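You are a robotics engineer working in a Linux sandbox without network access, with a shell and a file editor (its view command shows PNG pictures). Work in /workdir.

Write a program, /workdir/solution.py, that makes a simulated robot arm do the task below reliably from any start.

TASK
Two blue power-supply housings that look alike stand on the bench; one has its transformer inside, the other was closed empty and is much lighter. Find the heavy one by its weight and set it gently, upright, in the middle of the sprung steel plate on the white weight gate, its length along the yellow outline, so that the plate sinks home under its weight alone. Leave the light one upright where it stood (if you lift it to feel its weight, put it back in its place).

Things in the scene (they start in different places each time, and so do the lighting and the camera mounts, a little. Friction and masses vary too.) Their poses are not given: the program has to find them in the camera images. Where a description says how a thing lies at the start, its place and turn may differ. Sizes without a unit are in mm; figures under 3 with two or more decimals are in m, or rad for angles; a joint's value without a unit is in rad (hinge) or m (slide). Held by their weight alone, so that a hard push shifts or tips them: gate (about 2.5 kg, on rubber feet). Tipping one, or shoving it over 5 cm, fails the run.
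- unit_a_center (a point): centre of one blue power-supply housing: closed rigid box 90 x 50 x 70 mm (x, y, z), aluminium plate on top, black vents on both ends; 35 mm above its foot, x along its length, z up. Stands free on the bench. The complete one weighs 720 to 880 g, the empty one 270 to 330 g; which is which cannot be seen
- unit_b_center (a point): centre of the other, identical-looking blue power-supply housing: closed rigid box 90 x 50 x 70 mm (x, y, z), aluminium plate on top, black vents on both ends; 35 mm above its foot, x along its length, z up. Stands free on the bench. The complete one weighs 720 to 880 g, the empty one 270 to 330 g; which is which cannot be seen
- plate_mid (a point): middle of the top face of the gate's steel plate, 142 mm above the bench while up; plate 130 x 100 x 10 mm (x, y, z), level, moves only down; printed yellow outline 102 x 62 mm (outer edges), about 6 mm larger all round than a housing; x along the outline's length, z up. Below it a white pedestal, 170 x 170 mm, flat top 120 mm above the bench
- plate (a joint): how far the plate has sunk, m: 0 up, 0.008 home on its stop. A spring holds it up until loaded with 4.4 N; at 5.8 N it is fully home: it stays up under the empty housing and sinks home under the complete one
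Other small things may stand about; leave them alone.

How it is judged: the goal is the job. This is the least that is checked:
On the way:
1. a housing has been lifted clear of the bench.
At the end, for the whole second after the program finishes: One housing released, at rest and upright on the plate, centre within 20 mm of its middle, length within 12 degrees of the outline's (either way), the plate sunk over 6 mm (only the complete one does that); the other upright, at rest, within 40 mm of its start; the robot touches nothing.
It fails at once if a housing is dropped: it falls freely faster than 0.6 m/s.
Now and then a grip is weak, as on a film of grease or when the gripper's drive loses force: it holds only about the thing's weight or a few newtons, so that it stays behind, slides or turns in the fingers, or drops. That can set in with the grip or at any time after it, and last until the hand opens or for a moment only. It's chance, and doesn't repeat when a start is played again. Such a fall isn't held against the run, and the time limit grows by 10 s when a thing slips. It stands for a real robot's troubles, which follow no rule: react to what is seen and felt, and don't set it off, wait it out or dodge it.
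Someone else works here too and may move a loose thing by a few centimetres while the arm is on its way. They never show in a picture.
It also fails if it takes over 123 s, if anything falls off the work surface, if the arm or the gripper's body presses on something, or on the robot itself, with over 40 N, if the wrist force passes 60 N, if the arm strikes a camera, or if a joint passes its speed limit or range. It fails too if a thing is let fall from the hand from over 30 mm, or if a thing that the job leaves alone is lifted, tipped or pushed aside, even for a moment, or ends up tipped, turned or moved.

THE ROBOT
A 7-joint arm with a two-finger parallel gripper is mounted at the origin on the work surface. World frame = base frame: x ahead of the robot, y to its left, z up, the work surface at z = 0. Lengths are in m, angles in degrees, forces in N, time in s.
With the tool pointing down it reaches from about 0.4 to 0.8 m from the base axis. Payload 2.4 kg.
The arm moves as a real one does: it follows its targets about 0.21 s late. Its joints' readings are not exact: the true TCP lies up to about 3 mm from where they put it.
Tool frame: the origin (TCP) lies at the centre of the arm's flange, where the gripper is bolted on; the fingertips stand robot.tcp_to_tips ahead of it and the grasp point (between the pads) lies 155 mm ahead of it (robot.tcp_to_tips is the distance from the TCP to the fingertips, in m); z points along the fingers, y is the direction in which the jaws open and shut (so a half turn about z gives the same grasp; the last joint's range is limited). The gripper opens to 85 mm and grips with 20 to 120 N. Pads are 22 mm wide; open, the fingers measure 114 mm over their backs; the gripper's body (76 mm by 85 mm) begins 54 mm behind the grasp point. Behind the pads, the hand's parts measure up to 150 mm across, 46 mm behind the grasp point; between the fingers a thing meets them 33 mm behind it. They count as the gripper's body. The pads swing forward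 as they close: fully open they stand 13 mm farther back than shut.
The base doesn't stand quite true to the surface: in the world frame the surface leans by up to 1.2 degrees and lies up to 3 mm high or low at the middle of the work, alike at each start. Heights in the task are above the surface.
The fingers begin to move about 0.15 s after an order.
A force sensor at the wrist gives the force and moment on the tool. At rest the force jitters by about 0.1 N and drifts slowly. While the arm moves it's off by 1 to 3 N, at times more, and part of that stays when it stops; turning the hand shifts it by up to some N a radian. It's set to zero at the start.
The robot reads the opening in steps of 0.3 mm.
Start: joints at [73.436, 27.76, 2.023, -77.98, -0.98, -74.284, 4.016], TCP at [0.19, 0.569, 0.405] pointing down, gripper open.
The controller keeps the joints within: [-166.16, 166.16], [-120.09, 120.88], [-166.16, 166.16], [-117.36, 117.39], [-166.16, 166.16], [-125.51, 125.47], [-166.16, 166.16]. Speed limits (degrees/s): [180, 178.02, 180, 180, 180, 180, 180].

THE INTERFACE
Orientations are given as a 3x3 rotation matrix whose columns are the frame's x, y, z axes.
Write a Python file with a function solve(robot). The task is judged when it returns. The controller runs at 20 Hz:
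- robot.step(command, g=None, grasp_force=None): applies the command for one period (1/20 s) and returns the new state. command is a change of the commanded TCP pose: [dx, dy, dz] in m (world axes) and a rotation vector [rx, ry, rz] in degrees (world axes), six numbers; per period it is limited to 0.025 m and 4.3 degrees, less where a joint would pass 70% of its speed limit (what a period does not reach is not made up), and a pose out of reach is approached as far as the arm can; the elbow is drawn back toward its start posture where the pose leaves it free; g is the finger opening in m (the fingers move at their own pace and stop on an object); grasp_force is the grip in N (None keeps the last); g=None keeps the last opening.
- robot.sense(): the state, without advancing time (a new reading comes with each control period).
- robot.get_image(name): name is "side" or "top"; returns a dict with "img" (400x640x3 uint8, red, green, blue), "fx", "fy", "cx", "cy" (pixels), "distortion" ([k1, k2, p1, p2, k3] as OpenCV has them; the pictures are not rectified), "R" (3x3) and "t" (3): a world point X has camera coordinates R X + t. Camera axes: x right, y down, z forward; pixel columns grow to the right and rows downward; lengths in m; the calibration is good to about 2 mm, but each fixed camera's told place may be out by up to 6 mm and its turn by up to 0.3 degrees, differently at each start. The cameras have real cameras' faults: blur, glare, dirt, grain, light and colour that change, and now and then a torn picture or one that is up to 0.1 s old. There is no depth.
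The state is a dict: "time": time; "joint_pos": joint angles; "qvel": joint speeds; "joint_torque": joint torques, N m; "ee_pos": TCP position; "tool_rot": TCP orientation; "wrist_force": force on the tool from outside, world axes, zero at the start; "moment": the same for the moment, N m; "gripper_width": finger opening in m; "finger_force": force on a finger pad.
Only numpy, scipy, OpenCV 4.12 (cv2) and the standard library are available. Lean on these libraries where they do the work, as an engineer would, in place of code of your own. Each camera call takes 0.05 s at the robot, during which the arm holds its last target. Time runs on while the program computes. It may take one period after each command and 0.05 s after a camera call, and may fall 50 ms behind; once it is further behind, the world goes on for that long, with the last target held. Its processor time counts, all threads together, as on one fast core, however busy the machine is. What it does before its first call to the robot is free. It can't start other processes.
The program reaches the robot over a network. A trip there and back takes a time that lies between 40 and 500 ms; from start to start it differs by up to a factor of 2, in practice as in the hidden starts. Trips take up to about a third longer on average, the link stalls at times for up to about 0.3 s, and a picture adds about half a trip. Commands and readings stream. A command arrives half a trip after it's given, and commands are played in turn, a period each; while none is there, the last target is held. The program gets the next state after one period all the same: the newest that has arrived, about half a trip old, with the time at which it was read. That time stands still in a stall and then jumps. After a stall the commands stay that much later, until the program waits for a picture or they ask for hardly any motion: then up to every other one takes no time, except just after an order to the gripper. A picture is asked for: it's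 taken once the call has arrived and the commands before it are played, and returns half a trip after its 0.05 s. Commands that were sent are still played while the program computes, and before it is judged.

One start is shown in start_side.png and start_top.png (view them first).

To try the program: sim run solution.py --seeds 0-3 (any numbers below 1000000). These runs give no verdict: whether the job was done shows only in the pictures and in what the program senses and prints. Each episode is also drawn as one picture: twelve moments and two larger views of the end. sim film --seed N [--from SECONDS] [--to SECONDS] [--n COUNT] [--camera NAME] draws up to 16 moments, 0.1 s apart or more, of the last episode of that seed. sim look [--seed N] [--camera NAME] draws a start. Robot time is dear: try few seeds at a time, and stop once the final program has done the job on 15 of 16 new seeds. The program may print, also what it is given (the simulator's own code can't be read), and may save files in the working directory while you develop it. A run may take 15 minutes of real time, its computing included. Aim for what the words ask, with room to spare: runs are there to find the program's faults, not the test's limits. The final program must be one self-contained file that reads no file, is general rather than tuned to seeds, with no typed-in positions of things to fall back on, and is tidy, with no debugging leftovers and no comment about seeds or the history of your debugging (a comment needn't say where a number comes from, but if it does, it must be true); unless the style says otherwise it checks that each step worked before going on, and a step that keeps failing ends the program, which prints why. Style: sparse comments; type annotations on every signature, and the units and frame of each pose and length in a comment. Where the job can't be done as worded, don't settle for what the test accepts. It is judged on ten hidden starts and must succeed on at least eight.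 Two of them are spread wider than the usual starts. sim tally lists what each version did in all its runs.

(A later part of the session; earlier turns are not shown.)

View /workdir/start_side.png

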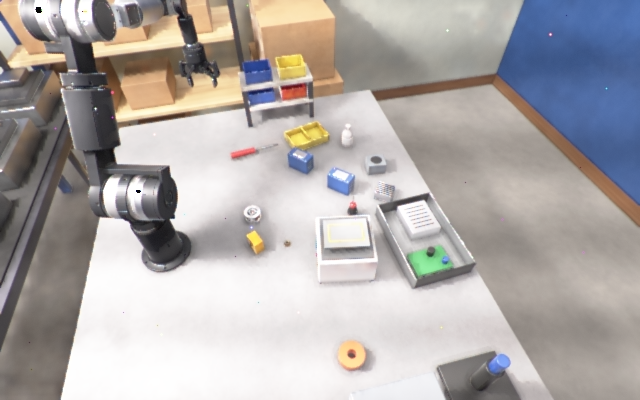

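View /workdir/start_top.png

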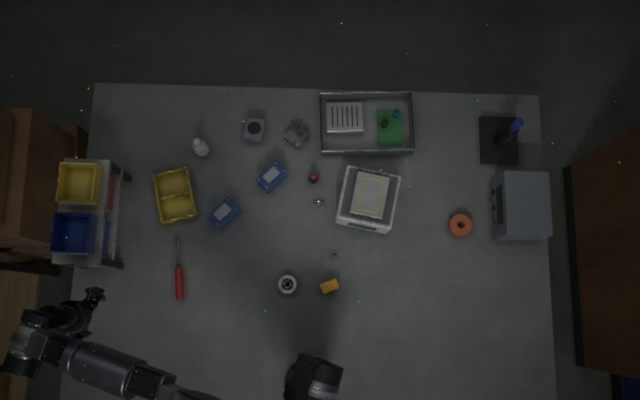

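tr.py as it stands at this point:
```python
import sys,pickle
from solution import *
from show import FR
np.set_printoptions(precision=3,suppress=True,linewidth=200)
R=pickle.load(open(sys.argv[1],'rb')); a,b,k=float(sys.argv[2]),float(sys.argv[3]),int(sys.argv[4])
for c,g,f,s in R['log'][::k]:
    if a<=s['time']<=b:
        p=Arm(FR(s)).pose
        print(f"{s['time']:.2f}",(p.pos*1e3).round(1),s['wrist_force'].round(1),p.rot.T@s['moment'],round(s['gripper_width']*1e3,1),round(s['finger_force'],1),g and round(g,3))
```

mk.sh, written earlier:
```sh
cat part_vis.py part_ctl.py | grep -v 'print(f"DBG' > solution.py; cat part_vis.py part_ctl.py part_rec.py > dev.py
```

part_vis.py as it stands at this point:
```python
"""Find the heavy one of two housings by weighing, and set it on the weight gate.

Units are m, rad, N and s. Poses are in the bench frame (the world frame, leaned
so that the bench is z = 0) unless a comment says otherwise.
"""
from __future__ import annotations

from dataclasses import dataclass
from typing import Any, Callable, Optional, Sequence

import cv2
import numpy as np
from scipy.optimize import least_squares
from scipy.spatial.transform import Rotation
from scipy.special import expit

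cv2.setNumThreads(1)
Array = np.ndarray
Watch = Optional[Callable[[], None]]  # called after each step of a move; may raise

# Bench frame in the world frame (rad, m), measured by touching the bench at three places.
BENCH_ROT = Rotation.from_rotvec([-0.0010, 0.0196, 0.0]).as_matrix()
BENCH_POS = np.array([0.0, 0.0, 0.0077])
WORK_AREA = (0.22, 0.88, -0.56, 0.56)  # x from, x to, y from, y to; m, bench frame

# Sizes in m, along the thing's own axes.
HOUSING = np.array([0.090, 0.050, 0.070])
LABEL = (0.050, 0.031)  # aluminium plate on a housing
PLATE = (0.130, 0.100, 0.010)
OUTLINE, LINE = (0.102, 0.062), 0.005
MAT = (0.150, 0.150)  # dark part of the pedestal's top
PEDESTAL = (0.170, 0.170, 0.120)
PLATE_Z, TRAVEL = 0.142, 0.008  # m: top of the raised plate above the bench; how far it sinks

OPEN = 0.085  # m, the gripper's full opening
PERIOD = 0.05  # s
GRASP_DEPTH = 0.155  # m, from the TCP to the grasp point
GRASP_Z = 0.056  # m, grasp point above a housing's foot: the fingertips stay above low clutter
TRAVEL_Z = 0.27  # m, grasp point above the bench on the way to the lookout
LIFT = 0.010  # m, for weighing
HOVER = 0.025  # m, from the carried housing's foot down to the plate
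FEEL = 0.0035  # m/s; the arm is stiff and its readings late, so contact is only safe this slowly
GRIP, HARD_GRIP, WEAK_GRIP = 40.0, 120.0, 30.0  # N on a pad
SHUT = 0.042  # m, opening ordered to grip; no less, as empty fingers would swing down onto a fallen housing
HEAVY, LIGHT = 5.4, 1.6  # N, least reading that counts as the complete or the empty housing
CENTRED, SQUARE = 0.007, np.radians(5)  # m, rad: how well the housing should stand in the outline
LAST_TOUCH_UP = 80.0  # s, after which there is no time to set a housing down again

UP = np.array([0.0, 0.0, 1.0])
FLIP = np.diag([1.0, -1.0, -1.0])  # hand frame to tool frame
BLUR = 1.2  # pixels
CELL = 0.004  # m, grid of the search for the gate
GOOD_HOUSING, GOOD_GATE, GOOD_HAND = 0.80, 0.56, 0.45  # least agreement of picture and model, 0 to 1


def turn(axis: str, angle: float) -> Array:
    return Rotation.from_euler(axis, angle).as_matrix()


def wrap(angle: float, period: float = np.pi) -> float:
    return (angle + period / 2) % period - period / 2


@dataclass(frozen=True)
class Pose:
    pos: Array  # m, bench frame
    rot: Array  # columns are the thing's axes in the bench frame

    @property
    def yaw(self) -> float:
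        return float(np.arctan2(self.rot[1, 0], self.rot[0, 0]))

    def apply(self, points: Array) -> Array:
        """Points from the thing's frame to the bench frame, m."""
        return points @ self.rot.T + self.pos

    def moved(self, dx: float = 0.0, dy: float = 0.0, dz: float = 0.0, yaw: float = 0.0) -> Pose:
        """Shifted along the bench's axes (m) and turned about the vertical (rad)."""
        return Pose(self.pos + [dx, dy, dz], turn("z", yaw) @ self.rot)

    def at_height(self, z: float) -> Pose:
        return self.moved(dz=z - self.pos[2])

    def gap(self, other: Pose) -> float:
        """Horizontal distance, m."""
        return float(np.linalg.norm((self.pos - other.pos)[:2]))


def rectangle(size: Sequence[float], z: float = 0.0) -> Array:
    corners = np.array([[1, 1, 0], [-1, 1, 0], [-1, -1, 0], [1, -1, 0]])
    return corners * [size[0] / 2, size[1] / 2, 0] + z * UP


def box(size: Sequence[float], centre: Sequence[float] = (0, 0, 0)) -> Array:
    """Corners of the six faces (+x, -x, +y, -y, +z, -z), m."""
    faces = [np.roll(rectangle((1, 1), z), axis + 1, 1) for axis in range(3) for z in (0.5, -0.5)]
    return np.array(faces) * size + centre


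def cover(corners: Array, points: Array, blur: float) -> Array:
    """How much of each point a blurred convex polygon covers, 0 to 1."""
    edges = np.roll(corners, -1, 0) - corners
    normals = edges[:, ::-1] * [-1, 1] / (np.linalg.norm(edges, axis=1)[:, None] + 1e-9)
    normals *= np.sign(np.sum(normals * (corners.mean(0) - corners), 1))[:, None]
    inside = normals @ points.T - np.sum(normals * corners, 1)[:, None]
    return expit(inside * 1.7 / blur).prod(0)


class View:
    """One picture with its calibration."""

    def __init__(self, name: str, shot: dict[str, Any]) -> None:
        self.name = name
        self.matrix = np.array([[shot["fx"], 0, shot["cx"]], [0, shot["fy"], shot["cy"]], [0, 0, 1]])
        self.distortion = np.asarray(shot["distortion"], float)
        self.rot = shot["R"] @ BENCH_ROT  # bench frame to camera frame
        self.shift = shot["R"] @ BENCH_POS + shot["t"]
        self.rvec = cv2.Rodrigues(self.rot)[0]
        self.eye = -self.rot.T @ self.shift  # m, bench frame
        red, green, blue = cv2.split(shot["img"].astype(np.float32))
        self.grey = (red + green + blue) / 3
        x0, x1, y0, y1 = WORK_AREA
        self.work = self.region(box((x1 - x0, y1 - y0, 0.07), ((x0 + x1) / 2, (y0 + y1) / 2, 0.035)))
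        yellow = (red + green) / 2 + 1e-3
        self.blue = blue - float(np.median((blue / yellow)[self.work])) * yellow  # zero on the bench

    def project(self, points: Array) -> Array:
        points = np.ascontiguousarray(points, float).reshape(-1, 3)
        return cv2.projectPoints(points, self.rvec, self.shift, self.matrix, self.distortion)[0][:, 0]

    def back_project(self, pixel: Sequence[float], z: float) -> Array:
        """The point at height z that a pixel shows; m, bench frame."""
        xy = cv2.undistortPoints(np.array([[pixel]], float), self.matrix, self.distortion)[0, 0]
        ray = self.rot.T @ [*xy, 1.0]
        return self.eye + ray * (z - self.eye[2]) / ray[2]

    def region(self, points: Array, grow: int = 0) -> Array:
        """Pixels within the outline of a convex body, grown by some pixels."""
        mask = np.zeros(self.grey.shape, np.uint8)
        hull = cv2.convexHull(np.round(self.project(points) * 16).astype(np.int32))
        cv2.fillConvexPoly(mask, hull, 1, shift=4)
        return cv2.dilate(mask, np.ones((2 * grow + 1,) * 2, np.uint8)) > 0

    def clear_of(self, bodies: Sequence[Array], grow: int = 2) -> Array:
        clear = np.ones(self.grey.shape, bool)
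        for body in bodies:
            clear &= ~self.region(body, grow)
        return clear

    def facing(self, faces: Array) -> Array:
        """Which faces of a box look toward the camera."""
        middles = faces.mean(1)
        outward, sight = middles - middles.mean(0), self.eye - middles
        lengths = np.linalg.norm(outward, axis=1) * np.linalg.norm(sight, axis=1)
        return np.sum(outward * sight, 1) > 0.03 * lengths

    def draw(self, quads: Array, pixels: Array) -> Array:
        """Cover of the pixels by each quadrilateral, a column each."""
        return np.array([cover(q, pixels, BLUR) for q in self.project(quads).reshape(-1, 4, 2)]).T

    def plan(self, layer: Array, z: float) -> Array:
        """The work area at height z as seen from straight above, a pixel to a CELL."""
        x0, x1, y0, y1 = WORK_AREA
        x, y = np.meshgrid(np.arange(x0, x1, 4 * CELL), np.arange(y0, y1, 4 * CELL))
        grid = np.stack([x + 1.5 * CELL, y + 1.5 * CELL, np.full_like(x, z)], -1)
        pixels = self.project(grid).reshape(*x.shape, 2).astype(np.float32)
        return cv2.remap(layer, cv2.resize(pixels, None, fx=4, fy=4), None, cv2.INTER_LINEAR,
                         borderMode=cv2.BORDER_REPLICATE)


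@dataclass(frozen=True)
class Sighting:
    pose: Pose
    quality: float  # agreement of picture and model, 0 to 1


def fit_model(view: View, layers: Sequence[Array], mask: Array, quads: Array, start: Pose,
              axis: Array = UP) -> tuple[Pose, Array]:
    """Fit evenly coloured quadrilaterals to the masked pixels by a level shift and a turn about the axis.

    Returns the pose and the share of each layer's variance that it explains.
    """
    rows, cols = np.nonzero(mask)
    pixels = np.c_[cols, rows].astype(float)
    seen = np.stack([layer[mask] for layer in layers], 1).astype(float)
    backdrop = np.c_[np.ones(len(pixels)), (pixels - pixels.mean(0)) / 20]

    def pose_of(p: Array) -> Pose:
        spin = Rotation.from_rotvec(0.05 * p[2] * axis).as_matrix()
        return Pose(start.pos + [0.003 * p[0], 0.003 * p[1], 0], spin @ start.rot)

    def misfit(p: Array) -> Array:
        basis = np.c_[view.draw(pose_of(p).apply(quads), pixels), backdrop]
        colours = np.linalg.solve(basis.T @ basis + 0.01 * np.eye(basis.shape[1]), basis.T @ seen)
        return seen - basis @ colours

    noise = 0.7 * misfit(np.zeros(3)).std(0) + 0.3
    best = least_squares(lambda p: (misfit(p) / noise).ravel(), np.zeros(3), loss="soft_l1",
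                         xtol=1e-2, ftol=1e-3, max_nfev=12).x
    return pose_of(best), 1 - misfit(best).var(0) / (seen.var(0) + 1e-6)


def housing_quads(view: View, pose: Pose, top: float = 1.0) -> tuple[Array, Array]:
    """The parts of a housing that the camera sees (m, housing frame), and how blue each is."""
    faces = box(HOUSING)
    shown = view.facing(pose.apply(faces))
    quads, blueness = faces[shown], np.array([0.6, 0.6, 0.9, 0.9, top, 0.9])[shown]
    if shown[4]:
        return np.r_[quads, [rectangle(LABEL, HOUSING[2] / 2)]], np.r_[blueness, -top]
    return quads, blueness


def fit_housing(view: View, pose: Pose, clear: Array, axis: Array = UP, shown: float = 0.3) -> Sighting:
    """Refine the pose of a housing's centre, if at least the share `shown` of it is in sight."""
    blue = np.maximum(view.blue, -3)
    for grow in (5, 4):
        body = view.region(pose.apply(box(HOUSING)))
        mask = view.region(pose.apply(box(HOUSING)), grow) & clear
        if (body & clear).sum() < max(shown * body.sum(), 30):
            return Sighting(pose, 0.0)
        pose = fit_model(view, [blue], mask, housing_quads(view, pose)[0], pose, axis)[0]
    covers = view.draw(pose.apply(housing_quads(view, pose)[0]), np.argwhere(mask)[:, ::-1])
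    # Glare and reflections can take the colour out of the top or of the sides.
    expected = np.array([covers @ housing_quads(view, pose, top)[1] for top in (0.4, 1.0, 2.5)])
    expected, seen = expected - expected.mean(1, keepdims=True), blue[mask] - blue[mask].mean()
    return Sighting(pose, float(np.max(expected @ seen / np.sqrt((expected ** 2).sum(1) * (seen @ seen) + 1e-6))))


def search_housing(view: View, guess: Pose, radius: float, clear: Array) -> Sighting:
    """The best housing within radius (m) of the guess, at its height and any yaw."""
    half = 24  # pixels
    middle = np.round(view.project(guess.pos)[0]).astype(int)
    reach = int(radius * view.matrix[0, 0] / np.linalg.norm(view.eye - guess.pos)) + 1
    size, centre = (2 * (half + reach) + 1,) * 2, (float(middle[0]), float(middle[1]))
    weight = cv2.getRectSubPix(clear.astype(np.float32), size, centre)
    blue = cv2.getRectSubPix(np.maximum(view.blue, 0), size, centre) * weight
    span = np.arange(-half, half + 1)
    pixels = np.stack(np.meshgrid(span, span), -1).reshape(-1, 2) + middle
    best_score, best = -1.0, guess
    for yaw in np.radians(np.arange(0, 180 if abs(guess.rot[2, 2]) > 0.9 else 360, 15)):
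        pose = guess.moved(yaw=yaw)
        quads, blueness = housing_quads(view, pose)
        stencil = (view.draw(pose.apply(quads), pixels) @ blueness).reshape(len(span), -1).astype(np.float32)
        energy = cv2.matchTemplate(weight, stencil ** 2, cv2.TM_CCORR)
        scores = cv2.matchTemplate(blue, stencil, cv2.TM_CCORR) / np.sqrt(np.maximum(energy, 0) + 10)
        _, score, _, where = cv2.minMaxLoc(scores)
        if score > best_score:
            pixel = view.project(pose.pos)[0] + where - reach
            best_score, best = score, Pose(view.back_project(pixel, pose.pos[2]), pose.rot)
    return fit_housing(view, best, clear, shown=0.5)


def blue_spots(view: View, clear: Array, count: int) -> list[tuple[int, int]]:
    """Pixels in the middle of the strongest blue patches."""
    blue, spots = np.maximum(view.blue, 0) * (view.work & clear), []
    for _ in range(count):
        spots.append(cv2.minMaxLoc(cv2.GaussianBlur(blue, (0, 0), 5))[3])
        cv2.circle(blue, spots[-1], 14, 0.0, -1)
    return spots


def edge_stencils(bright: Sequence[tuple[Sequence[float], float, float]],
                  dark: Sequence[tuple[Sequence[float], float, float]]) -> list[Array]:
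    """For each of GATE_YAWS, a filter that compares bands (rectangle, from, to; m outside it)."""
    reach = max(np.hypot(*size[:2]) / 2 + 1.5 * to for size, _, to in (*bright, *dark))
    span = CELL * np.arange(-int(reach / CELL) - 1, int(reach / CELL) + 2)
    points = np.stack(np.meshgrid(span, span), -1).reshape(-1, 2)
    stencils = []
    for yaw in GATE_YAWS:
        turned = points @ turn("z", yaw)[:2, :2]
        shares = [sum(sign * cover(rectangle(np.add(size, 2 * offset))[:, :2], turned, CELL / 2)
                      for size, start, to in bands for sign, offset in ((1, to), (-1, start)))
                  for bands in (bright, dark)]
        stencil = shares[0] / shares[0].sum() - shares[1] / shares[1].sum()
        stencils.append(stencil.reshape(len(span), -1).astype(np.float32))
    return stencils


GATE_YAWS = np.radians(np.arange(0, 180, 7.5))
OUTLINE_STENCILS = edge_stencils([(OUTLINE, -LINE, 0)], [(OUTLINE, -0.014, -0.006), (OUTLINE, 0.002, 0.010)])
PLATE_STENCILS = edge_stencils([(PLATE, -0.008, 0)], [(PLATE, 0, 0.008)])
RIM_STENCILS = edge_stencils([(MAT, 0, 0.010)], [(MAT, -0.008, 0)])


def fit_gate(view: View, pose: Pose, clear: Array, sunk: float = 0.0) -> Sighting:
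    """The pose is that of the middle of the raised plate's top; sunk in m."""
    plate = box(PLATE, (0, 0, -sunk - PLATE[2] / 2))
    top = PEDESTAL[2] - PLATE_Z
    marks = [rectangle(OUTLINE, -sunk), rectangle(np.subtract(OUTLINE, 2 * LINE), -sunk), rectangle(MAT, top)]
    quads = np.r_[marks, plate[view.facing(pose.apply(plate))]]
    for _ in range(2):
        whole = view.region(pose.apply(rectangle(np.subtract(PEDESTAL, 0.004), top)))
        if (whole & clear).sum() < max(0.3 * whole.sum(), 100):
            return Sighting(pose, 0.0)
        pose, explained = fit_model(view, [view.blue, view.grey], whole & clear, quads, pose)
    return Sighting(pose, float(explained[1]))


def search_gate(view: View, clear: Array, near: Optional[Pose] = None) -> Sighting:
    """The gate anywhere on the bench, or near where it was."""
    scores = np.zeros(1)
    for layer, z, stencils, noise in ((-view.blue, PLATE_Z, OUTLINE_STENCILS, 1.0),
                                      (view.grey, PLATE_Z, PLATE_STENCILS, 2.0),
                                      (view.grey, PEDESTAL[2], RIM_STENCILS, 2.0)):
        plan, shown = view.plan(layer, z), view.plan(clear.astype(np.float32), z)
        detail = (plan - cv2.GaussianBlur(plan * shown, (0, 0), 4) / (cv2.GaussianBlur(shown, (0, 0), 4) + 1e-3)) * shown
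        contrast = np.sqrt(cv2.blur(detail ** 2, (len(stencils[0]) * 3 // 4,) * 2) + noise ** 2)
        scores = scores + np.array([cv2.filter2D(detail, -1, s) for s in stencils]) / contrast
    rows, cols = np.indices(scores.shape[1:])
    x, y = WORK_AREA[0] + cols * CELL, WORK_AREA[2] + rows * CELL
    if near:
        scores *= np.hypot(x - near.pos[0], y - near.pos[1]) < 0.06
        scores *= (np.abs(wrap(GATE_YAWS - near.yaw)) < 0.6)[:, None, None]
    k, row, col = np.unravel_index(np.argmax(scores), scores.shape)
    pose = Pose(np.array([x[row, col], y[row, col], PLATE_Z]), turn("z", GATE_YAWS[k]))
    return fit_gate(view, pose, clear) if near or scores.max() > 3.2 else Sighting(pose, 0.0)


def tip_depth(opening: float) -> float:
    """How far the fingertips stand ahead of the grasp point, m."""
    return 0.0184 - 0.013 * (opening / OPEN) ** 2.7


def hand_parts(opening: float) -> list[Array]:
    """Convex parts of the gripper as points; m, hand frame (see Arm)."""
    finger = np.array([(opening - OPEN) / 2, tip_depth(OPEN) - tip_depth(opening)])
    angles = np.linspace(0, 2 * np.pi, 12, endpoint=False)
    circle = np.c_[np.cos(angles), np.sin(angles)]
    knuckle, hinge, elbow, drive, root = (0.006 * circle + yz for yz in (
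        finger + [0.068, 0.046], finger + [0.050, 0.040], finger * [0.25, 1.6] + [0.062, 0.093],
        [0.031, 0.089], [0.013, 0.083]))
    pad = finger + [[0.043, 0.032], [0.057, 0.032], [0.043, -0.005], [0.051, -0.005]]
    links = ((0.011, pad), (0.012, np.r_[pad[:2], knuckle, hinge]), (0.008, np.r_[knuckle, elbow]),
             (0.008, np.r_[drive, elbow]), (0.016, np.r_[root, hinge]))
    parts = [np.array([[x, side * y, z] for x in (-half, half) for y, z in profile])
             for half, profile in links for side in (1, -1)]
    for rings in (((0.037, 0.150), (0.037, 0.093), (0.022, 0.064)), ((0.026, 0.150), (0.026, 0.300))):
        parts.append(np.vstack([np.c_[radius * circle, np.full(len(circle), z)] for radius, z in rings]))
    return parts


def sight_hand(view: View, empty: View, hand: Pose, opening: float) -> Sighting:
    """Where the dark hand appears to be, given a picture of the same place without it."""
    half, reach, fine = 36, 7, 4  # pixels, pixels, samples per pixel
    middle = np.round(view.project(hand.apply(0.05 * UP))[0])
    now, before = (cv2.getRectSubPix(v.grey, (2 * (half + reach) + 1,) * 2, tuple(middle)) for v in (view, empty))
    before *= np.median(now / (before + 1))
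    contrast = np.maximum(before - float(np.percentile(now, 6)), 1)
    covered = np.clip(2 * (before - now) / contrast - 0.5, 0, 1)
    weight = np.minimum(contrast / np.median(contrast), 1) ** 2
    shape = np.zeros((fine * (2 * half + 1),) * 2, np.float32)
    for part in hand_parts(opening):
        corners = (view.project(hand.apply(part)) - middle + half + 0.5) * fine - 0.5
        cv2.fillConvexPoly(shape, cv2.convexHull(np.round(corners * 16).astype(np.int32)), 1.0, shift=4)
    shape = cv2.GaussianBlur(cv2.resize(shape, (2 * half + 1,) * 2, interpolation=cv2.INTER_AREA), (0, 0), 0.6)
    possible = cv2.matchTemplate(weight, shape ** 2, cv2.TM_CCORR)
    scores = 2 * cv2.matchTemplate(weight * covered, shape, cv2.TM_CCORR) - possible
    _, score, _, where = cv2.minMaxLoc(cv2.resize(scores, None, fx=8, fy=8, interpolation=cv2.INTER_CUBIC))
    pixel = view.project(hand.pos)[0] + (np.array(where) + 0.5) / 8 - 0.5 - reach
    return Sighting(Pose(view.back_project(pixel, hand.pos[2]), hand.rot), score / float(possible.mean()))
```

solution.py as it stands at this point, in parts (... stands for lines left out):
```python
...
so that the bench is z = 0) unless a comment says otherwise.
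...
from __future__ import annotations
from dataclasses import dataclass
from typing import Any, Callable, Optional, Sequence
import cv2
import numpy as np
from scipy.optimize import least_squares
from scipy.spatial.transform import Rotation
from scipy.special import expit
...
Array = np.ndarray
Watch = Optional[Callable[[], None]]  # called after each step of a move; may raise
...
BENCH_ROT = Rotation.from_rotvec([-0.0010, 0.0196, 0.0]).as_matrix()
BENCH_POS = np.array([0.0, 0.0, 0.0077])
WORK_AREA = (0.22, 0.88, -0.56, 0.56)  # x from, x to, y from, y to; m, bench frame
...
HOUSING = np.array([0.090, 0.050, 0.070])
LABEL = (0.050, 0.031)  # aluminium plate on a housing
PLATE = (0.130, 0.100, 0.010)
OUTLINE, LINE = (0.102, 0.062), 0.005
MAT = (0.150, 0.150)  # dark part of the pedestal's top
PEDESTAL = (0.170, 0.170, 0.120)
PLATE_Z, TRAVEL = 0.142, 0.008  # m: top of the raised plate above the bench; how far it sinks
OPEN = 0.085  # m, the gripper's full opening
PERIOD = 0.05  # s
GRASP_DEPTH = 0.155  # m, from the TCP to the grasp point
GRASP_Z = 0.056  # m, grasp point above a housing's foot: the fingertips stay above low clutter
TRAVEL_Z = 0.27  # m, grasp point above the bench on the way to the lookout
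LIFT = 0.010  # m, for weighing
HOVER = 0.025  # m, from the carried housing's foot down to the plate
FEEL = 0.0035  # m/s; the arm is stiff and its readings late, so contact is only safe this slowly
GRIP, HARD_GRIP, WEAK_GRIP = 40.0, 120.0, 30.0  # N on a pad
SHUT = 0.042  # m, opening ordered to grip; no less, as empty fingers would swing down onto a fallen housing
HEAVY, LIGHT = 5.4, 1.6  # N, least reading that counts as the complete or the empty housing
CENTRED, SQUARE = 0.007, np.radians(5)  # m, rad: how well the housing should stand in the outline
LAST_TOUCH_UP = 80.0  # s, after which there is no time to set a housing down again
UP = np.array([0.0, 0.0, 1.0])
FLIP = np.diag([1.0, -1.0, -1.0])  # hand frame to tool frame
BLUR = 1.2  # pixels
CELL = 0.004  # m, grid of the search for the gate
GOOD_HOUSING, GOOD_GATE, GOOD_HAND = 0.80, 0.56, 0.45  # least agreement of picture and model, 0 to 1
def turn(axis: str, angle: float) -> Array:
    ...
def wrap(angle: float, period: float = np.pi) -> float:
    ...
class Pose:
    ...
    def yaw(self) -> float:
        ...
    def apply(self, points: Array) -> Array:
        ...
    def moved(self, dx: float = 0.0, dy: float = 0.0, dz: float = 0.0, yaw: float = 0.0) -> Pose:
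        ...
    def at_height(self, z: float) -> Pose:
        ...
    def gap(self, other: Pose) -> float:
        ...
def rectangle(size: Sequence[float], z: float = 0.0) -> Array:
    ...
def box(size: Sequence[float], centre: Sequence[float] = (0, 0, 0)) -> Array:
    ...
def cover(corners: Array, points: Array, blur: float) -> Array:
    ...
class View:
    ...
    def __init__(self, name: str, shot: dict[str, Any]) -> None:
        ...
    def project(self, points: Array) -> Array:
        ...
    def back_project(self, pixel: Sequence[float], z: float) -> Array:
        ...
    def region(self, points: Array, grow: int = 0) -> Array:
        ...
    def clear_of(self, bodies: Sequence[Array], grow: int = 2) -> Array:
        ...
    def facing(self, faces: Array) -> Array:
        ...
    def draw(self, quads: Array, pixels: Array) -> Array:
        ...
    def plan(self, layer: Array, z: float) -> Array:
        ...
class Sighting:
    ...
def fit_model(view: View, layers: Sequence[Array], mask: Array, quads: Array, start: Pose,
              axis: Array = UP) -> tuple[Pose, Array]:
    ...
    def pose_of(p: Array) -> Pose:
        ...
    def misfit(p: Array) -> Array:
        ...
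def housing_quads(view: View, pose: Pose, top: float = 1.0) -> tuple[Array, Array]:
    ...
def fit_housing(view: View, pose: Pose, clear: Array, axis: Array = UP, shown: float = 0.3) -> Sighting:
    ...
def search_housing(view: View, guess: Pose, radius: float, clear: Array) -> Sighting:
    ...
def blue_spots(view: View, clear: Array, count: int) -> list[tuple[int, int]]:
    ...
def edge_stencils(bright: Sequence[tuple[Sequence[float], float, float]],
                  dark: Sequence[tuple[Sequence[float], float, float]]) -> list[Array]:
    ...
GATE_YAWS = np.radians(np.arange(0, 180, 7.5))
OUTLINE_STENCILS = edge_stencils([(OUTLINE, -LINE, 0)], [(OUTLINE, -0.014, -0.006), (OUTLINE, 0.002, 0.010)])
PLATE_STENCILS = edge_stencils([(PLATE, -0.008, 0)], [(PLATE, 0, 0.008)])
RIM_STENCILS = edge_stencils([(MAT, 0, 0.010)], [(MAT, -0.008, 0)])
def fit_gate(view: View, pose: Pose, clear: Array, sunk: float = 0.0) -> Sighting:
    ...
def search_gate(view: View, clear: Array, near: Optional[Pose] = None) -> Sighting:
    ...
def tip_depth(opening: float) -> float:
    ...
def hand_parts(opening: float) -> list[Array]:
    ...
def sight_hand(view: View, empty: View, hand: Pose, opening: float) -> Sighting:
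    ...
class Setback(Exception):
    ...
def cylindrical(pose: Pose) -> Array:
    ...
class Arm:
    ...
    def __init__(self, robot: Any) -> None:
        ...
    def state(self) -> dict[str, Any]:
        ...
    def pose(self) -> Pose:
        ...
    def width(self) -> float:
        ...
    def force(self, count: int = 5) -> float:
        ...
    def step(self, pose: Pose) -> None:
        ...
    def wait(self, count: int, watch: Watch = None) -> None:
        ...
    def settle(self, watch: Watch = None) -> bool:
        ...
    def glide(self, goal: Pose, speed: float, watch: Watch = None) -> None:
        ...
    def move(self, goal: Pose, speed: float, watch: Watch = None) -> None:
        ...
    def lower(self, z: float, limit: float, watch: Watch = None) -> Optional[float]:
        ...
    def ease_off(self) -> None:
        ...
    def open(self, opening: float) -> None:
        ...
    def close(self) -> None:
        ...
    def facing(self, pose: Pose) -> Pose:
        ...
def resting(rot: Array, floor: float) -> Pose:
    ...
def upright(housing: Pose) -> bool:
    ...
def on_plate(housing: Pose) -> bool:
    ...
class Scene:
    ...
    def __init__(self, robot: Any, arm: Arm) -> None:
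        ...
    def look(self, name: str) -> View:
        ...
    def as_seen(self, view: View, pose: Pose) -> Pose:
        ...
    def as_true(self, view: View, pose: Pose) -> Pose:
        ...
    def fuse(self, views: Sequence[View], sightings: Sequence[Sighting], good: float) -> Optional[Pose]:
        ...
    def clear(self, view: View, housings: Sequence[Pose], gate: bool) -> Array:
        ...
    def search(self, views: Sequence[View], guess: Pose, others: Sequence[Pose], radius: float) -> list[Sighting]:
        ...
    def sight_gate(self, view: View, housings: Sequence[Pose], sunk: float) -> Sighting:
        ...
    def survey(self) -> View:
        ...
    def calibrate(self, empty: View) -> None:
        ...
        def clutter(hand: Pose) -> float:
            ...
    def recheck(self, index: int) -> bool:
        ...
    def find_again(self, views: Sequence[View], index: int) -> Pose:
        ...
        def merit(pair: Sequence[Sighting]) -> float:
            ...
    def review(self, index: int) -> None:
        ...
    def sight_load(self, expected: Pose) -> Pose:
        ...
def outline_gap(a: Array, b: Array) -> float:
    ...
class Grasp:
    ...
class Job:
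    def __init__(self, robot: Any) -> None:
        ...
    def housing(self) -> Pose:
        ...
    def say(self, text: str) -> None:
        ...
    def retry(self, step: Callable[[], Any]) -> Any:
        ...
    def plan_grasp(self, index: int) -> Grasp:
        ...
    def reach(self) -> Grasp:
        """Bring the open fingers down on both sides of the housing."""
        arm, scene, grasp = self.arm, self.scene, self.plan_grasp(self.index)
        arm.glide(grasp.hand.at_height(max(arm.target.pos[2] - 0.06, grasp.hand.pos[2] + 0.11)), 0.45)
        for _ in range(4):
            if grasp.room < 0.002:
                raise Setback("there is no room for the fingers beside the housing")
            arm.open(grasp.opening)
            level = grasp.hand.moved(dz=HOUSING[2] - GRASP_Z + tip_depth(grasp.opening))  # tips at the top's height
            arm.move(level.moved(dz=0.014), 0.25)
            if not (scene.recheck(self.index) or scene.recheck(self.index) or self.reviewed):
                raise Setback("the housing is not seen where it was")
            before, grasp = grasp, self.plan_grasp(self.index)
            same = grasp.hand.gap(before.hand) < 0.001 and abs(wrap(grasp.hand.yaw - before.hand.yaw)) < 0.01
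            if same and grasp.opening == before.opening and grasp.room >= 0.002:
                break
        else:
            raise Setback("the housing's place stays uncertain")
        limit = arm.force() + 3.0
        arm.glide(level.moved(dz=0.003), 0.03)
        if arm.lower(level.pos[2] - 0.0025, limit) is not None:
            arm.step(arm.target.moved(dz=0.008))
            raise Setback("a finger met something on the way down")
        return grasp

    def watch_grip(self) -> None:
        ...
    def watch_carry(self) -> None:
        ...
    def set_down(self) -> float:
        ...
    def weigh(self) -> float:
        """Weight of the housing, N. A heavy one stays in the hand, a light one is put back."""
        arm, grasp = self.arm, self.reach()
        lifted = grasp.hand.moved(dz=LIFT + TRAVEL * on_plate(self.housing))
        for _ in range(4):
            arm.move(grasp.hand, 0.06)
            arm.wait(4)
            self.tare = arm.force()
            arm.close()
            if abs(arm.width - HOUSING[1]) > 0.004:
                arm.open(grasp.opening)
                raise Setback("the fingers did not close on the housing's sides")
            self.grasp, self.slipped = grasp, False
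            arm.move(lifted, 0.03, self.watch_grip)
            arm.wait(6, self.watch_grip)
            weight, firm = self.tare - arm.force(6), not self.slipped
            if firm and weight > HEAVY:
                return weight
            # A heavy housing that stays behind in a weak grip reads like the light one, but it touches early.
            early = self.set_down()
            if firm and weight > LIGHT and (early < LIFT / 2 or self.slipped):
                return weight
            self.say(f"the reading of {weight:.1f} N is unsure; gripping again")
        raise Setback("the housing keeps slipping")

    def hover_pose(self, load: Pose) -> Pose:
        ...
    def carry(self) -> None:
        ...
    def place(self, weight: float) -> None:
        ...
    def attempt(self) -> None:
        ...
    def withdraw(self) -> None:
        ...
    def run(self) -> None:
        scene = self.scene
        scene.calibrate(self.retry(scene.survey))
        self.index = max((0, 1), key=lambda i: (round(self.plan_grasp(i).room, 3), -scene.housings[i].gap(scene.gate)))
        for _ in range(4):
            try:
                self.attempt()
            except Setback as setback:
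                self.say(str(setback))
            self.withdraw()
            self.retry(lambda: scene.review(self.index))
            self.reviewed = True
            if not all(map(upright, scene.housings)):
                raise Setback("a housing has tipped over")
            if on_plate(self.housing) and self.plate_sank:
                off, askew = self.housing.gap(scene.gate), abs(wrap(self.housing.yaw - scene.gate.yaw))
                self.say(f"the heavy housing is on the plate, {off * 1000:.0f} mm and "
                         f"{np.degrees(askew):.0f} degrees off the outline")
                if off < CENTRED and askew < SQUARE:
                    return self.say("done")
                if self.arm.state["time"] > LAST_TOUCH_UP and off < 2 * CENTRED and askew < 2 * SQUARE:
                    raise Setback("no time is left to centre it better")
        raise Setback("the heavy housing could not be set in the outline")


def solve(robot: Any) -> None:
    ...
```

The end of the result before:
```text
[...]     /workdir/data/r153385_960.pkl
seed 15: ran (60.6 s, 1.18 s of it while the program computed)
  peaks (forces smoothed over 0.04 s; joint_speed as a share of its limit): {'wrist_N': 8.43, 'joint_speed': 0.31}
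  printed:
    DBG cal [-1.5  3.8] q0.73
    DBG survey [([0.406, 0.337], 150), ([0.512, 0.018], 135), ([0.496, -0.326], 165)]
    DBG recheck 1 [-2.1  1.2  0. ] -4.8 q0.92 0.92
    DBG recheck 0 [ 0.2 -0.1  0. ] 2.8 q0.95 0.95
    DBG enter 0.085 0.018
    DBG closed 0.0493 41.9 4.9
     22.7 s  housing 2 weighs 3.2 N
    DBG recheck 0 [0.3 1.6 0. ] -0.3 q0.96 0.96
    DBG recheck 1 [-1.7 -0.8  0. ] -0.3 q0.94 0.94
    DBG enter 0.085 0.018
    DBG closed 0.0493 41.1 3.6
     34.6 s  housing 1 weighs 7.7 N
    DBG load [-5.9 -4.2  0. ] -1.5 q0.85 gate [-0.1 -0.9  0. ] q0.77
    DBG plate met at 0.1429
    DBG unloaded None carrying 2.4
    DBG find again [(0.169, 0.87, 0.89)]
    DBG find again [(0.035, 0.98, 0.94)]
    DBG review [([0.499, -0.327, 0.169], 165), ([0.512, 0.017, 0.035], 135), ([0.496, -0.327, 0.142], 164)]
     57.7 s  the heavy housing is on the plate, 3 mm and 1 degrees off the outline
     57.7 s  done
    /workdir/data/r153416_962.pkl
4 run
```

```bash
cd /workdir; python3 tr.py data/r153551_957.pkl 16.0 20.2 1; sim film --seed 12 --from 17.6 --to 20.4 --n 8
```

```text
16.04 [511.8  21.5  56.2] [4.5 2.  2.6] [-0.847 -0.197  0.013] 54.6 1.8 None
16.09 [512.5  21.7  56.3] [4.5 2.6 2.5] [-0.882 -0.229  0.009] 51.6 1.9 None
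16.13 [512.7  21.8  56.6] [-1.   1.2 13.1] [-0.07  -0.416 -0.029] 49.7 29.0 None
16.18 [512.7  21.8  56.7] [-1.   0.5  7.3] [-0.015 -0.319 -0.017] 49.7 40.0 None
16.23 [512.7  21.8  56.7] [-1.   0.5  7.9] [-0.008 -0.337 -0.02 ] 49.7 40.1 None
16.29 [512.7  21.8  56.7] [-0.8  0.5  7.1] [-0.061 -0.315 -0.028] 49.7 40.0 None
16.34 [512.7  21.8  56.7] [-0.2  0.4  6.9] [-0.093 -0.235 -0.02 ] 49.7 40.1 None
16.39 [512.7  21.8  56.7] [0.  0.3 6.3] [-0.15  -0.223 -0.01 ] 49.7 40.2 None
16.44 [512.7  21.8  56.7] [0.4 0.3 6. ] [-0.186 -0.196 -0.016] 49.7 40.2 None
16.49 [512.7  21.8  56.7] [0.6 0.4 5.5] [-0.214 -0.166 -0.019] 49.7 40.3 None
16.54 [512.7  21.8  56.7] [0.9 0.3 5.2] [-0.262 -0.138 -0.018] 49.7 40.4 None
16.59 [512.7  21.8  56.7] [1.1 0.4 4.8] [-0.303 -0.139 -0.021] 49.7 40.4 None
16.64 [512.7  21.8  56.7] [1.3 0.5 4.5] [-0.327 -0.126 -0.023] 49.7 40.5 None
16.68 [512.7  21.8  56.7] [1.6 0.6 4.3] [-0.371 -0.133 -0.028] 49.7 40.5 None
16.73 [512.7  21.8  56.7] [1.8 0.6 3.9] [-0.409 -0.125 -0.028] 49.7 40.6 None
16.79 [512.7  21.8  56.7] [1.8 0.7 3.7] [-0.433 -0.145  0.   ] 49.7 40.6 None
16.84 [512.7  21.8  56.7] [2.  0.8 3.2] [-0.47  -0.134  0.004] 49.7 40.7 None
16.88 [512.7  21.8  56.7] [1.7 0.8 3.1] [-0.459 -0.142  0.011] 49.3 40.7 None
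16.93 [512.7  21.8  56.7] [1.7 1.1 5. ] [-0.453 -0.216  0.011] 49.3 40.8 None
16.99 [512.7  21.8  56.7] [1.8 1.3 5.2] [-0.494 -0.218  0.005] 49.3 40.8 None
17.03 [512.7  21.8  56.7] [2.1 1.3 4.8] [-0.537 -0.21   0.009] 49.3 40.8 None
17.09 [512.6  21.8  56.7] [1.8 1.3 4.3] [-0.512 -0.224  0.016] 49.3 40.8 None
17.14 [512.5  21.7  56.8] [2.1 0.3 2.9] [-0.671 -0.088  0.014] 49.3 40.7 None
17.19 [512.1  21.5  56.8] [2.5 0.1 0.4] [-0.715 -0.006  0.018] 49.3 41.1 None
17.24 [511.1  21.2  56.9] [ 0.3 -0.2 -7.4] [-0.104  0.062  0.027] 49.3 42.5 None
17.28 [510.1  21.   57.2] [-0.5 -1.  -8.7] [ 0.048 -0.02   0.047] 49.3 42.6 None
17.34 [509.8  20.9  58.2] [-0.2 -0.5 -8.5] [-0.025  0.014  0.02 ] 49.3 42.6 None
17.38 [509.6  20.9  59.1] [-2.  -0.2 -4.6] [ 0.132 -0.198  0.062] 49.3 42.2 None
17.44 [509.9  20.9  60.8] [-0.7 -1.1 -5.8] [ 0.041 -0.023  0.03 ] 49.3 42.4 None
17.48 [510.2  21.   62.1] [-0.8 -1.1 -6.7] [ 0.026 -0.036  0.034] 49.3 42.4 None
17.54 [510.8  21.1  63.7] [-0.1 -0.9 -6.2] [ 0.042 -0.053  0.029] 49.3 42.4 None
17.59 [511.2  21.3  64.6] [-0.1 -0.7 -6.3] [ 0.086 -0.054  0.033] 49.3 42.4 None
17.63 [511.4  21.3  65.2] [-0.3 -0.8 -6.4] [ 0.088 -0.04   0.032] 49.3 42.4 None
17.69 [511.5  21.4  65.6] [-0.4 -1.1 -6.2] [ 0.095 -0.045  0.039] 49.3 42.4 None
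17.74 [511.6  21.4  65.8] [-0.5 -1.2 -6.5] [ 0.103 -0.044  0.045] 49.3 42.4 None
17.78 [511.6  21.4  65.9] [-0.6 -1.  -6.3] [ 0.1   -0.036  0.028] 49.3 42.4 None
17.84 [511.7  21.4  66. ] [-0.6 -1.  -6.5] [ 0.104 -0.041  0.039] 49.3 42.4 None
17.89 [511.7  21.4  66.1] [-0.5 -1.  -6.2] [ 0.086 -0.049  0.042] 49.3 42.4 None
17.94 [511.8  21.5  66.1] [-0.6 -0.8 -6.1] [ 0.11  -0.049  0.026] 49.3 42.4 None
17.99 [511.8  21.5  66.2] [-0.3 -0.8 -6.3] [ 0.099 -0.058  0.031] 49.3 42.4 None
18.04 [511.9  21.5  66.2] [-0.6 -0.9 -6.4] [ 0.124 -0.057  0.031] 49.3 42.5 None
18.09 [511.9  21.5  66.3] [-0.5 -0.8 -6.5] [ 0.083 -0.063  0.025] 49.3 42.4 None
18.14 [511.9  21.5  66.3] [-0.4 -0.9 -6.3] [ 0.091 -0.054  0.027] 49.0 42.4 None
18.19 [512.   21.5  66.3] [-0.4 -0.7 -6.6] [ 0.083 -0.064  0.028] 49.0 42.4 None
18.24 [512.   21.5  66.3] [-0.4 -0.6 -6.4] [ 0.087 -0.051  0.024] 49.0 42.4 None
18.29 [512.   21.5  66.3] [-0.4 -0.5 -6.6] [ 0.073 -0.073  0.025] 49.0 42.4 None
18.34 [512.   21.5  66.3] [-0.4 -0.5 -6.5] [ 0.068 -0.066  0.015] 49.0 42.4 None
18.39 [512.   21.5  66.4] [-0.4 -0.6 -6.4] [ 0.054 -0.085  0.018] 49.0 42.4 None
18.43 [512.   21.5  66.4] [-0.5 -0.6 -6.5] [ 0.077 -0.077  0.019] 49.0 42.4 None
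18.48 [512.   21.5  66.4] [-0.4 -0.5 -6.7] [ 0.046 -0.083  0.024] 49.0 42.4 None
18.54 [512.   21.5  66.4] [-0.3 -0.8 -6.2] [ 0.039 -0.029  0.039] 49.0 42.4 None
18.59 [512.   21.4  66.4] [-0.2 -0.6 -6.2] [ 0.024 -0.058  0.033] 49.0 42.4 None
18.64 [512.   21.4  66.4] [-0.1 -0.7 -6.1] [ 0.011 -0.048  0.031] 49.0 42.4 None
18.69 [512.   21.4  66.4] [-0.1 -0.6 -6.1] [ 0.001 -0.058  0.035] 49.0 42.4 None
18.74 [512.   21.4  66.4] [-0.4 -0.6 -6.4] [ 0.057 -0.07   0.04 ] 49.0 42.4 None
18.79 [512.   21.4  66.8] [ 0.3 -0.5 -6.7] [-0.042 -0.047  0.027] 49.0 42.4 None
18.83 [512.   21.4  67.6] [ 0.6 -0.2 -6.5] [-0.074 -0.     0.021] 49.0 42.4 None
18.89 [511.9  21.5  69.9] [ 0.2 -0.7 -6.8] [-0.06  -0.024  0.014] 49.0 42.3 None
18.94 [511.7  21.6  73.3] [ 1.2 -0.3 -6.6] [-0.061 -0.022  0.023] 49.0 42.3 None
18.99 [511.7  21.7  78.1] [ 0.4 -0.5 -7. ] [-0.06  -0.027  0.034] 48.7 42.2 None
19.04 [511.6  21.7  84.2] [-0.1 -0.9 -6.5] [ 0.038 -0.011  0.032] 47.7 41.8 None
19.09 [512.   21.8  91.9] [-0.7 -0.8 -0.2] [-0.004 -0.035  0.015] 42.4 0.0 None
19.14 [512.6  21.8 100.8] [-0.2  0.1 -0.3] [-0.019 -0.02   0.019] 42.0 0.0 None
19.19 [513.   21.8 110.5] [-0.5  0.1 -0.7] [-0.019 -0.033  0.023] 42.0 0.0 None
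19.24 [513.2  21.8 120.7] [ 0.  -0.4 -0.3] [ 0.002 -0.019  0.016] 42.0 0.0 None
19.29 [513.3  21.8 131.4] [ 0.5 -0.7 -0.3] [-0.021 -0.028  0.03 ] 42.0 0.0 None
19.34 [513.4  21.9 142.5] [1.5 0.2 0.6] [-0.012 -0.026  0.023] 42.0 0.0 None
19.39 [513.5  21.9 153.6] [ 0.8 -1.2  0.9] [-0.012 -0.041  0.031] 42.0 0.0 None
19.44 [513.6  21.9 164.6] [ 0.6 -0.8  0.7] [-0.012 -0.029  0.033] 42.0 0.0 None
19.49 [513.6  21.9 175.3] [ 0.1 -0.3  0.4] [-0.021 -0.026  0.03 ] 42.0 0.0 None
19.54 [513.6  21.8 185.2] [-0.5 -0.9  0.1] [-0.023 -0.024  0.009] 42.0 0.0 None
19.59 [513.6  21.8 194.4] [ 0.5 -0.6  0.1] [-0.005 -0.032  0.022] 42.0 0.0 None
19.64 [513.6  21.7 202.4] [ 0.5 -1.5  0.9] [-0.004 -0.047  0.038] 42.0 0.0 None
19.69 [513.6  21.7 209.1] [ 0.4 -0.8  1. ] [-0.013 -0.041  0.027] 42.0 0.0 None
19.74 [513.4  21.5 214.1] [ 0.3 -1.1  0.3] [-0.019 -0.034  0.034] 42.0 0.0 0.085
19.79 [512.9  21.4 217.8] [ 0.3 -1.7  0.2] [-0.009 -0.025  0.03 ] 42.0 0.0 None
19.84 [512.3  21.4 221.1] [ 0.6 -0.7 -0.3] [-0.008 -0.031  0.021] 42.0 0.0 None
19.89 [511.9  21.6 224.8] [ 0.2 -0.9 -0.8] [-0.029 -0.029  0.04 ] 42.0 0.0 None
19.94 [511.8  21.7 229.2] [-0.  -0.8 -0.4] [-0.027 -0.024  0.027] 42.0 0.0 None
19.99 [511.8  21.7 234.5] [ 0.6 -0.8  0.1] [-0.02  -0.03   0.025] 42.0 0.0 None
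20.04 [512.   21.7 240.3] [0.3 0.6 0.9] [-0.015 -0.023  0.017] 42.0 0.0 None
20.08 [512.2  21.7 245.3] [0.  0.2 1. ] [-0.001 -0.033  0.019] 42.0 0.0 None
20.14 [512.4  21.6 252.1] [ 0.  -0.6  1.1] [-0.03  -0.033  0.034] 42.0 0.0 None
20.18 [512.5  21.6 256.5] [ 0.7 -0.8  0.6] [-0.014 -0.019  0.022] 42.0 0.0 None
picture: /workdir/pics/part_0_12.png
```

```bash
cd /workdir; python3 - <<'E'
s=open('part_vis.py').read()
s=s.replace("HEAVY, LIGHT = 5.4, 1.6  # N, least reading that counts as the complete or the empty housing",
"HEAVY, LIGHT = 5.4, 1.6  # N, least reading that counts as the complete or the empty housing\nFULL_WEIGHT = 6.8  # N; a heavy housing that reads less may not have left the bench")
open('part_vis.py','w').write(s)
c=open('part_ctl.py').read()
c=c.replace("""        for _ in range(4):
            arm.move(grasp.hand, 0.06)""","""        for enough in (FULL_WEIGHT, FULL_WEIGHT, HEAVY, HEAVY):
            arm.move(grasp.hand, 0.06)""")
c=c.replace("if firm and weight > HEAVY:\n                return weight","if firm and weight > enough:\n                return weight")
c=c.replace("if firm and weight > LIGHT and (","if firm and LIGHT < weight < HEAVY and (")
a=c.index("            if on_plate(self.housing) and self.plate_sank:"); b=c.index('        raise Setback("the heavy housing could not')
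c=c[:a]+'''            if on_plate(self.housing):
                off, askew = self.housing.gap(scene.gate), abs(wrap(self.housing.yaw - scene.gate.yaw))
                self.say(f"the heavy housing is on the plate, {off * 1000:.0f} mm and "
                         f"{np.degrees(askew):.0f} degrees off the outline")
                if self.plate_sank and off < CENTRED and askew < SQUARE:
                    return self.say("done")
                if not self.plate_sank:
                    self.say("the plate was not felt to sink")
                if self.arm.state["time"] > LAST_TOUCH_UP and off < 2.5 * CENTRED and askew < 2 * SQUARE:
                    raise Setback("no time is left to set it down again")
'''+c[b:]
open('part_ctl.py','w').write(c)
E
sh mk.sh
cat > injA.txt <<'E'

_cal=Scene.calibrate
def cal(self,e):
    _cal(self,e); self.gate=self.gate.moved(.022,-.016,yaw=.14)
Scene.calibrate=cal
_reach=Job.reach
def reach(self):
    g=_reach(self)
    return Grasp(Pose(g.hand.pos,g.hand.rot@turn('y',.21)),g.opening,g.room)
Job.reach=reach
E
cat > injB.txt <<'E'

N={'r':0,'p':0}
_re=Scene.recheck
def re(self,i):
    N['r']+=1
    if N['r']==1:
        h=self.housings[i]; self.housings[i]=Pose(h.apply(np.array([0,.026,0])),h.rot); return True
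    if N['r']==2: return True
    return _re(self,i)
Scene.recheck=re
_pl=Job.place
def pl(self,w):
    N['p']+=1
    if N['p']==1: self.arm.move(self.arm.target.moved(.010,.009,yaw=.15),.05)
    _pl(self,w)
Job.place=pl
E
cat > injC.txt <<'E'

N={'c':0}
_c=Job.carry
def carry(self):
    N['c']+=1
    if N['c']>1: return _c(self)
    arm=self.arm; g=self.scene.gate
    spot=Pose(np.array([g.pos[0]-.02,g.pos[1]+.17,GRASP_Z]),turn('z',1.3)); spot=arm.facing(spot)
    arm.glide(arm.target.at_height(.22),.25); arm.move(spot.at_height(.22),.3); arm.move(spot.moved(dz=.006),.2)
    self.grasp=Grasp(spot.moved(dz=-.002),.08,.01); self.set_down()
    self.scene.housings[self.index]=Pose(spot.moved(.05,.06).at_height(.035).pos,np.eye(3))
    raise Setback('injected loss')
Job.carry=carry
E
for k in A B C; do cat dev.py inj$k.txt > inj$k.py; done
(sim run injA.py --seeds 0 > a.out 2>&1; sim run injB.py --seeds 4 > b.out 2>&1; sim run injC.py --seeds 10 > c.out 2>&1); cat a.out b.out c.out
```

```text
seed 0: ran (46.87 s, 1.09 s of it while the program computed)
  peaks (forces smoothed over 0.04 s; joint_speed as a share of its limit): {'wrist_N': 9.2, 'joint_speed': 0.32}
  printed:
    DBG cal [ 3.4 -0.2] q0.72
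    DBG survey [([0.486, 0.116], 11), ([0.476, 0.28], 150), ([0.601, -0.324], 171)]
    DBG recheck 0 [-2.8  0.7  0. ] 3.2 q0.93 0.93
    DBG recheck 1 [0. 0. 0.] 0.0 q0.00 0.00
    DBG enter 0.085 0.018
    DBG closed 0.0493 41.7 2.3
     18.9 s  housing 1 weighs 8.4 N
    DBG load [ 1.5 -1.   0. ] 14.7 q0.90 gate [-22.1  16.6   0. ] q0.81
    DBG load [-0.6 -1.1 -0. ] 0.1 q0.92 gate [-0.2 -0.7  0. ] q0.80
    DBG plate met at 0.1450
    DBG unloaded None carrying 2.8
    DBG find again [(0.169, 0.96, 0.93)]
    DBG find again [(0.035, 0.94, 0.93)]
    DBG review [([0.576, -0.308, 0.169], 164), ([0.476, 0.28, 0.035], 150), ([0.578, -0.309, 0.142], 163)]
     43.5 s  the heavy housing is on the plate, 2 mm and 0 degrees off the outline
     43.5 s  done
    /workdir/data/r154522_796.pkl
seed 0 drawn, picture: /workdir/pics/film_30_0.png
1 run
seed 4: ran (88.65 s, 1.38 s of it while the program computed)
  peaks (forces smoothed over 0.04 s; joint_speed as a share of its limit): {'wrist_N': 18.24, 'joint_speed': 0.28}
  printed:
    DBG cal [-2.8 -2.1] q0.67
    DBG survey [([0.495, 0.39], 135), ([0.494, 0.11], 21), ([0.582, -0.277], 165)]
    DBG enter 0.085 0.018
     12.5 s  a finger met something on the way down
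    DBG find again [(0.035, 0.97, 0.92)]
    DBG find again [(0.035, 0.97, 0.93)]
    DBG review [([0.495, 0.391, 0.035], 135), ([0.494, 0.11, 0.035], 21), ([0.582, -0.276, 0.142], 165)]
    DBG recheck 1 [1.1 1.7 0. ] 7.4 q0.91 0.91
    DBG recheck 0 [0. 0. 0.] 0.0 q0.00 0.00
    DBG enter 0.085 0.018
    DBG closed 0.0493 41.9 1.4
     29.9 s  housing 2 weighs 8.4 N
    DBG load [ 1.1 -4.4  0. ] 1.1 q0.88 gate [ 1.  -2.2  0. ] q0.75
    DBG plate met at 0.1426
    DBG unloaded None carrying 2.4
    DBG find again [(0.169, 0.93, 0.92)]
    DBG find again [(0.035, 0.97, 0.93)]
    DBG review [([0.495, 0.39, 0.035], 134), ([0.592, -0.268, 0.169], 173), ([0.582, -0.277, 0.142], 165)]
     52.0 s  the heavy housing is on the plate, 14 mm and 8 degrees off the outline
    DBG recheck 1 [ 1.2 -1.7  0. ] 3.3 q0.92 0.92
    DBG recheck 0 [-0.5  5.5  0. ] 0.7 q0.92 0.92
    DBG enter 0.085 0.018
    DBG closed 0.0497 41.5 3.4
     67.1 s  housing 2 weighs 8.1 N
    DBG load [ 3.1 -3.9  0. ] 2.4 q0.91 gate [ 1.1 -1.   0. ] q0.75
    DBG plate met at 0.1429
    DBG unloaded None carrying 2.3
    DBG find again [(0.169, 0.93, 0.88)]
    DBG find again [(0.035, 0.97, 0.94)]
    DBG review [([0.495, 0.39, 0.035], 134), ([0.579, -0.277, 0.169], 167), ([0.582, -0.277, 0.142], 166)]
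     85.8 s  the heavy housing is on the plate, 3 mm and 1 degrees off the outline
     85.8 s  done
    /workdir/data/r155571_739.pkl
seed 4 drawn, picture: /workdir/pics/film_31_4.png
1 run
seed 10: ran (75.75 s, 1.11 s of it while the program computed)
  peaks (forces smoothed over 0.04 s; joint_speed as a share of its limit): {'wrist_N': 16.21, 'joint_speed': 0.34}
  printed:
    DBG cal [1.7 6.7] q0.87
    DBG survey [([0.494, 0.055], 129), ([0.41, 0.247], 153), ([0.554, -0.357], 168)]
    DBG recheck 0 [-0.3  0.4  0. ] -2.0 q0.95 0.95
    DBG recheck 1 [-0.   0.6  0. ] -0.4 q0.94 0.94
    DBG enter 0.085 0.018
    DBG closed 0.0493 40.8 2.6
     18.4 s  housing 1 weighs 7.4 N
     28.0 s  injected loss
    DBG find again [(0.035, 0.96, 0.98)]
    DBG find again [(0.035, 0.97, 0.95)]
    DBG review [([0.532, -0.19, 0.035], 75), ([0.41, 0.247, 0.035], 153), ([0.554, -0.357, 0.142], 168)]
    DBG recheck 0 [ 0.1 -1.7  0. ] -0.4 q0.90 0.00
    DBG recheck 1 [-0.6  0.   0. ] -1.5 q0.97 0.97
    DBG enter 0.085 0.018
    DBG closed 0.0493 42.3 6.0
     49.9 s  housing 1 weighs 7.6 N
    DBG load [-5.1 -5.3  0. ] -0.4 q0.94 gate [ 1.4 -2.4  0. ] q0.77
    DBG plate met at 0.1435
    DBG unloaded None carrying 2.0
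    DBG find again [(0.169, 0.96, 0.95)]
    DBG find again [(0.035, 0.97, 0.95)]
    DBG review [([0.554, -0.359, 0.169], 167), ([0.41, 0.247, 0.035], 153), ([0.554, -0.358, 0.142], 168)]
     72.4 s  the heavy housing is on the plate, 2 mm and 1 degrees off the outline
     72.4 s  done
    /workdir/data/r156430_940.pkl
seed 10 drawn, picture: /workdir/pics/film_32_10.png
1 run
```

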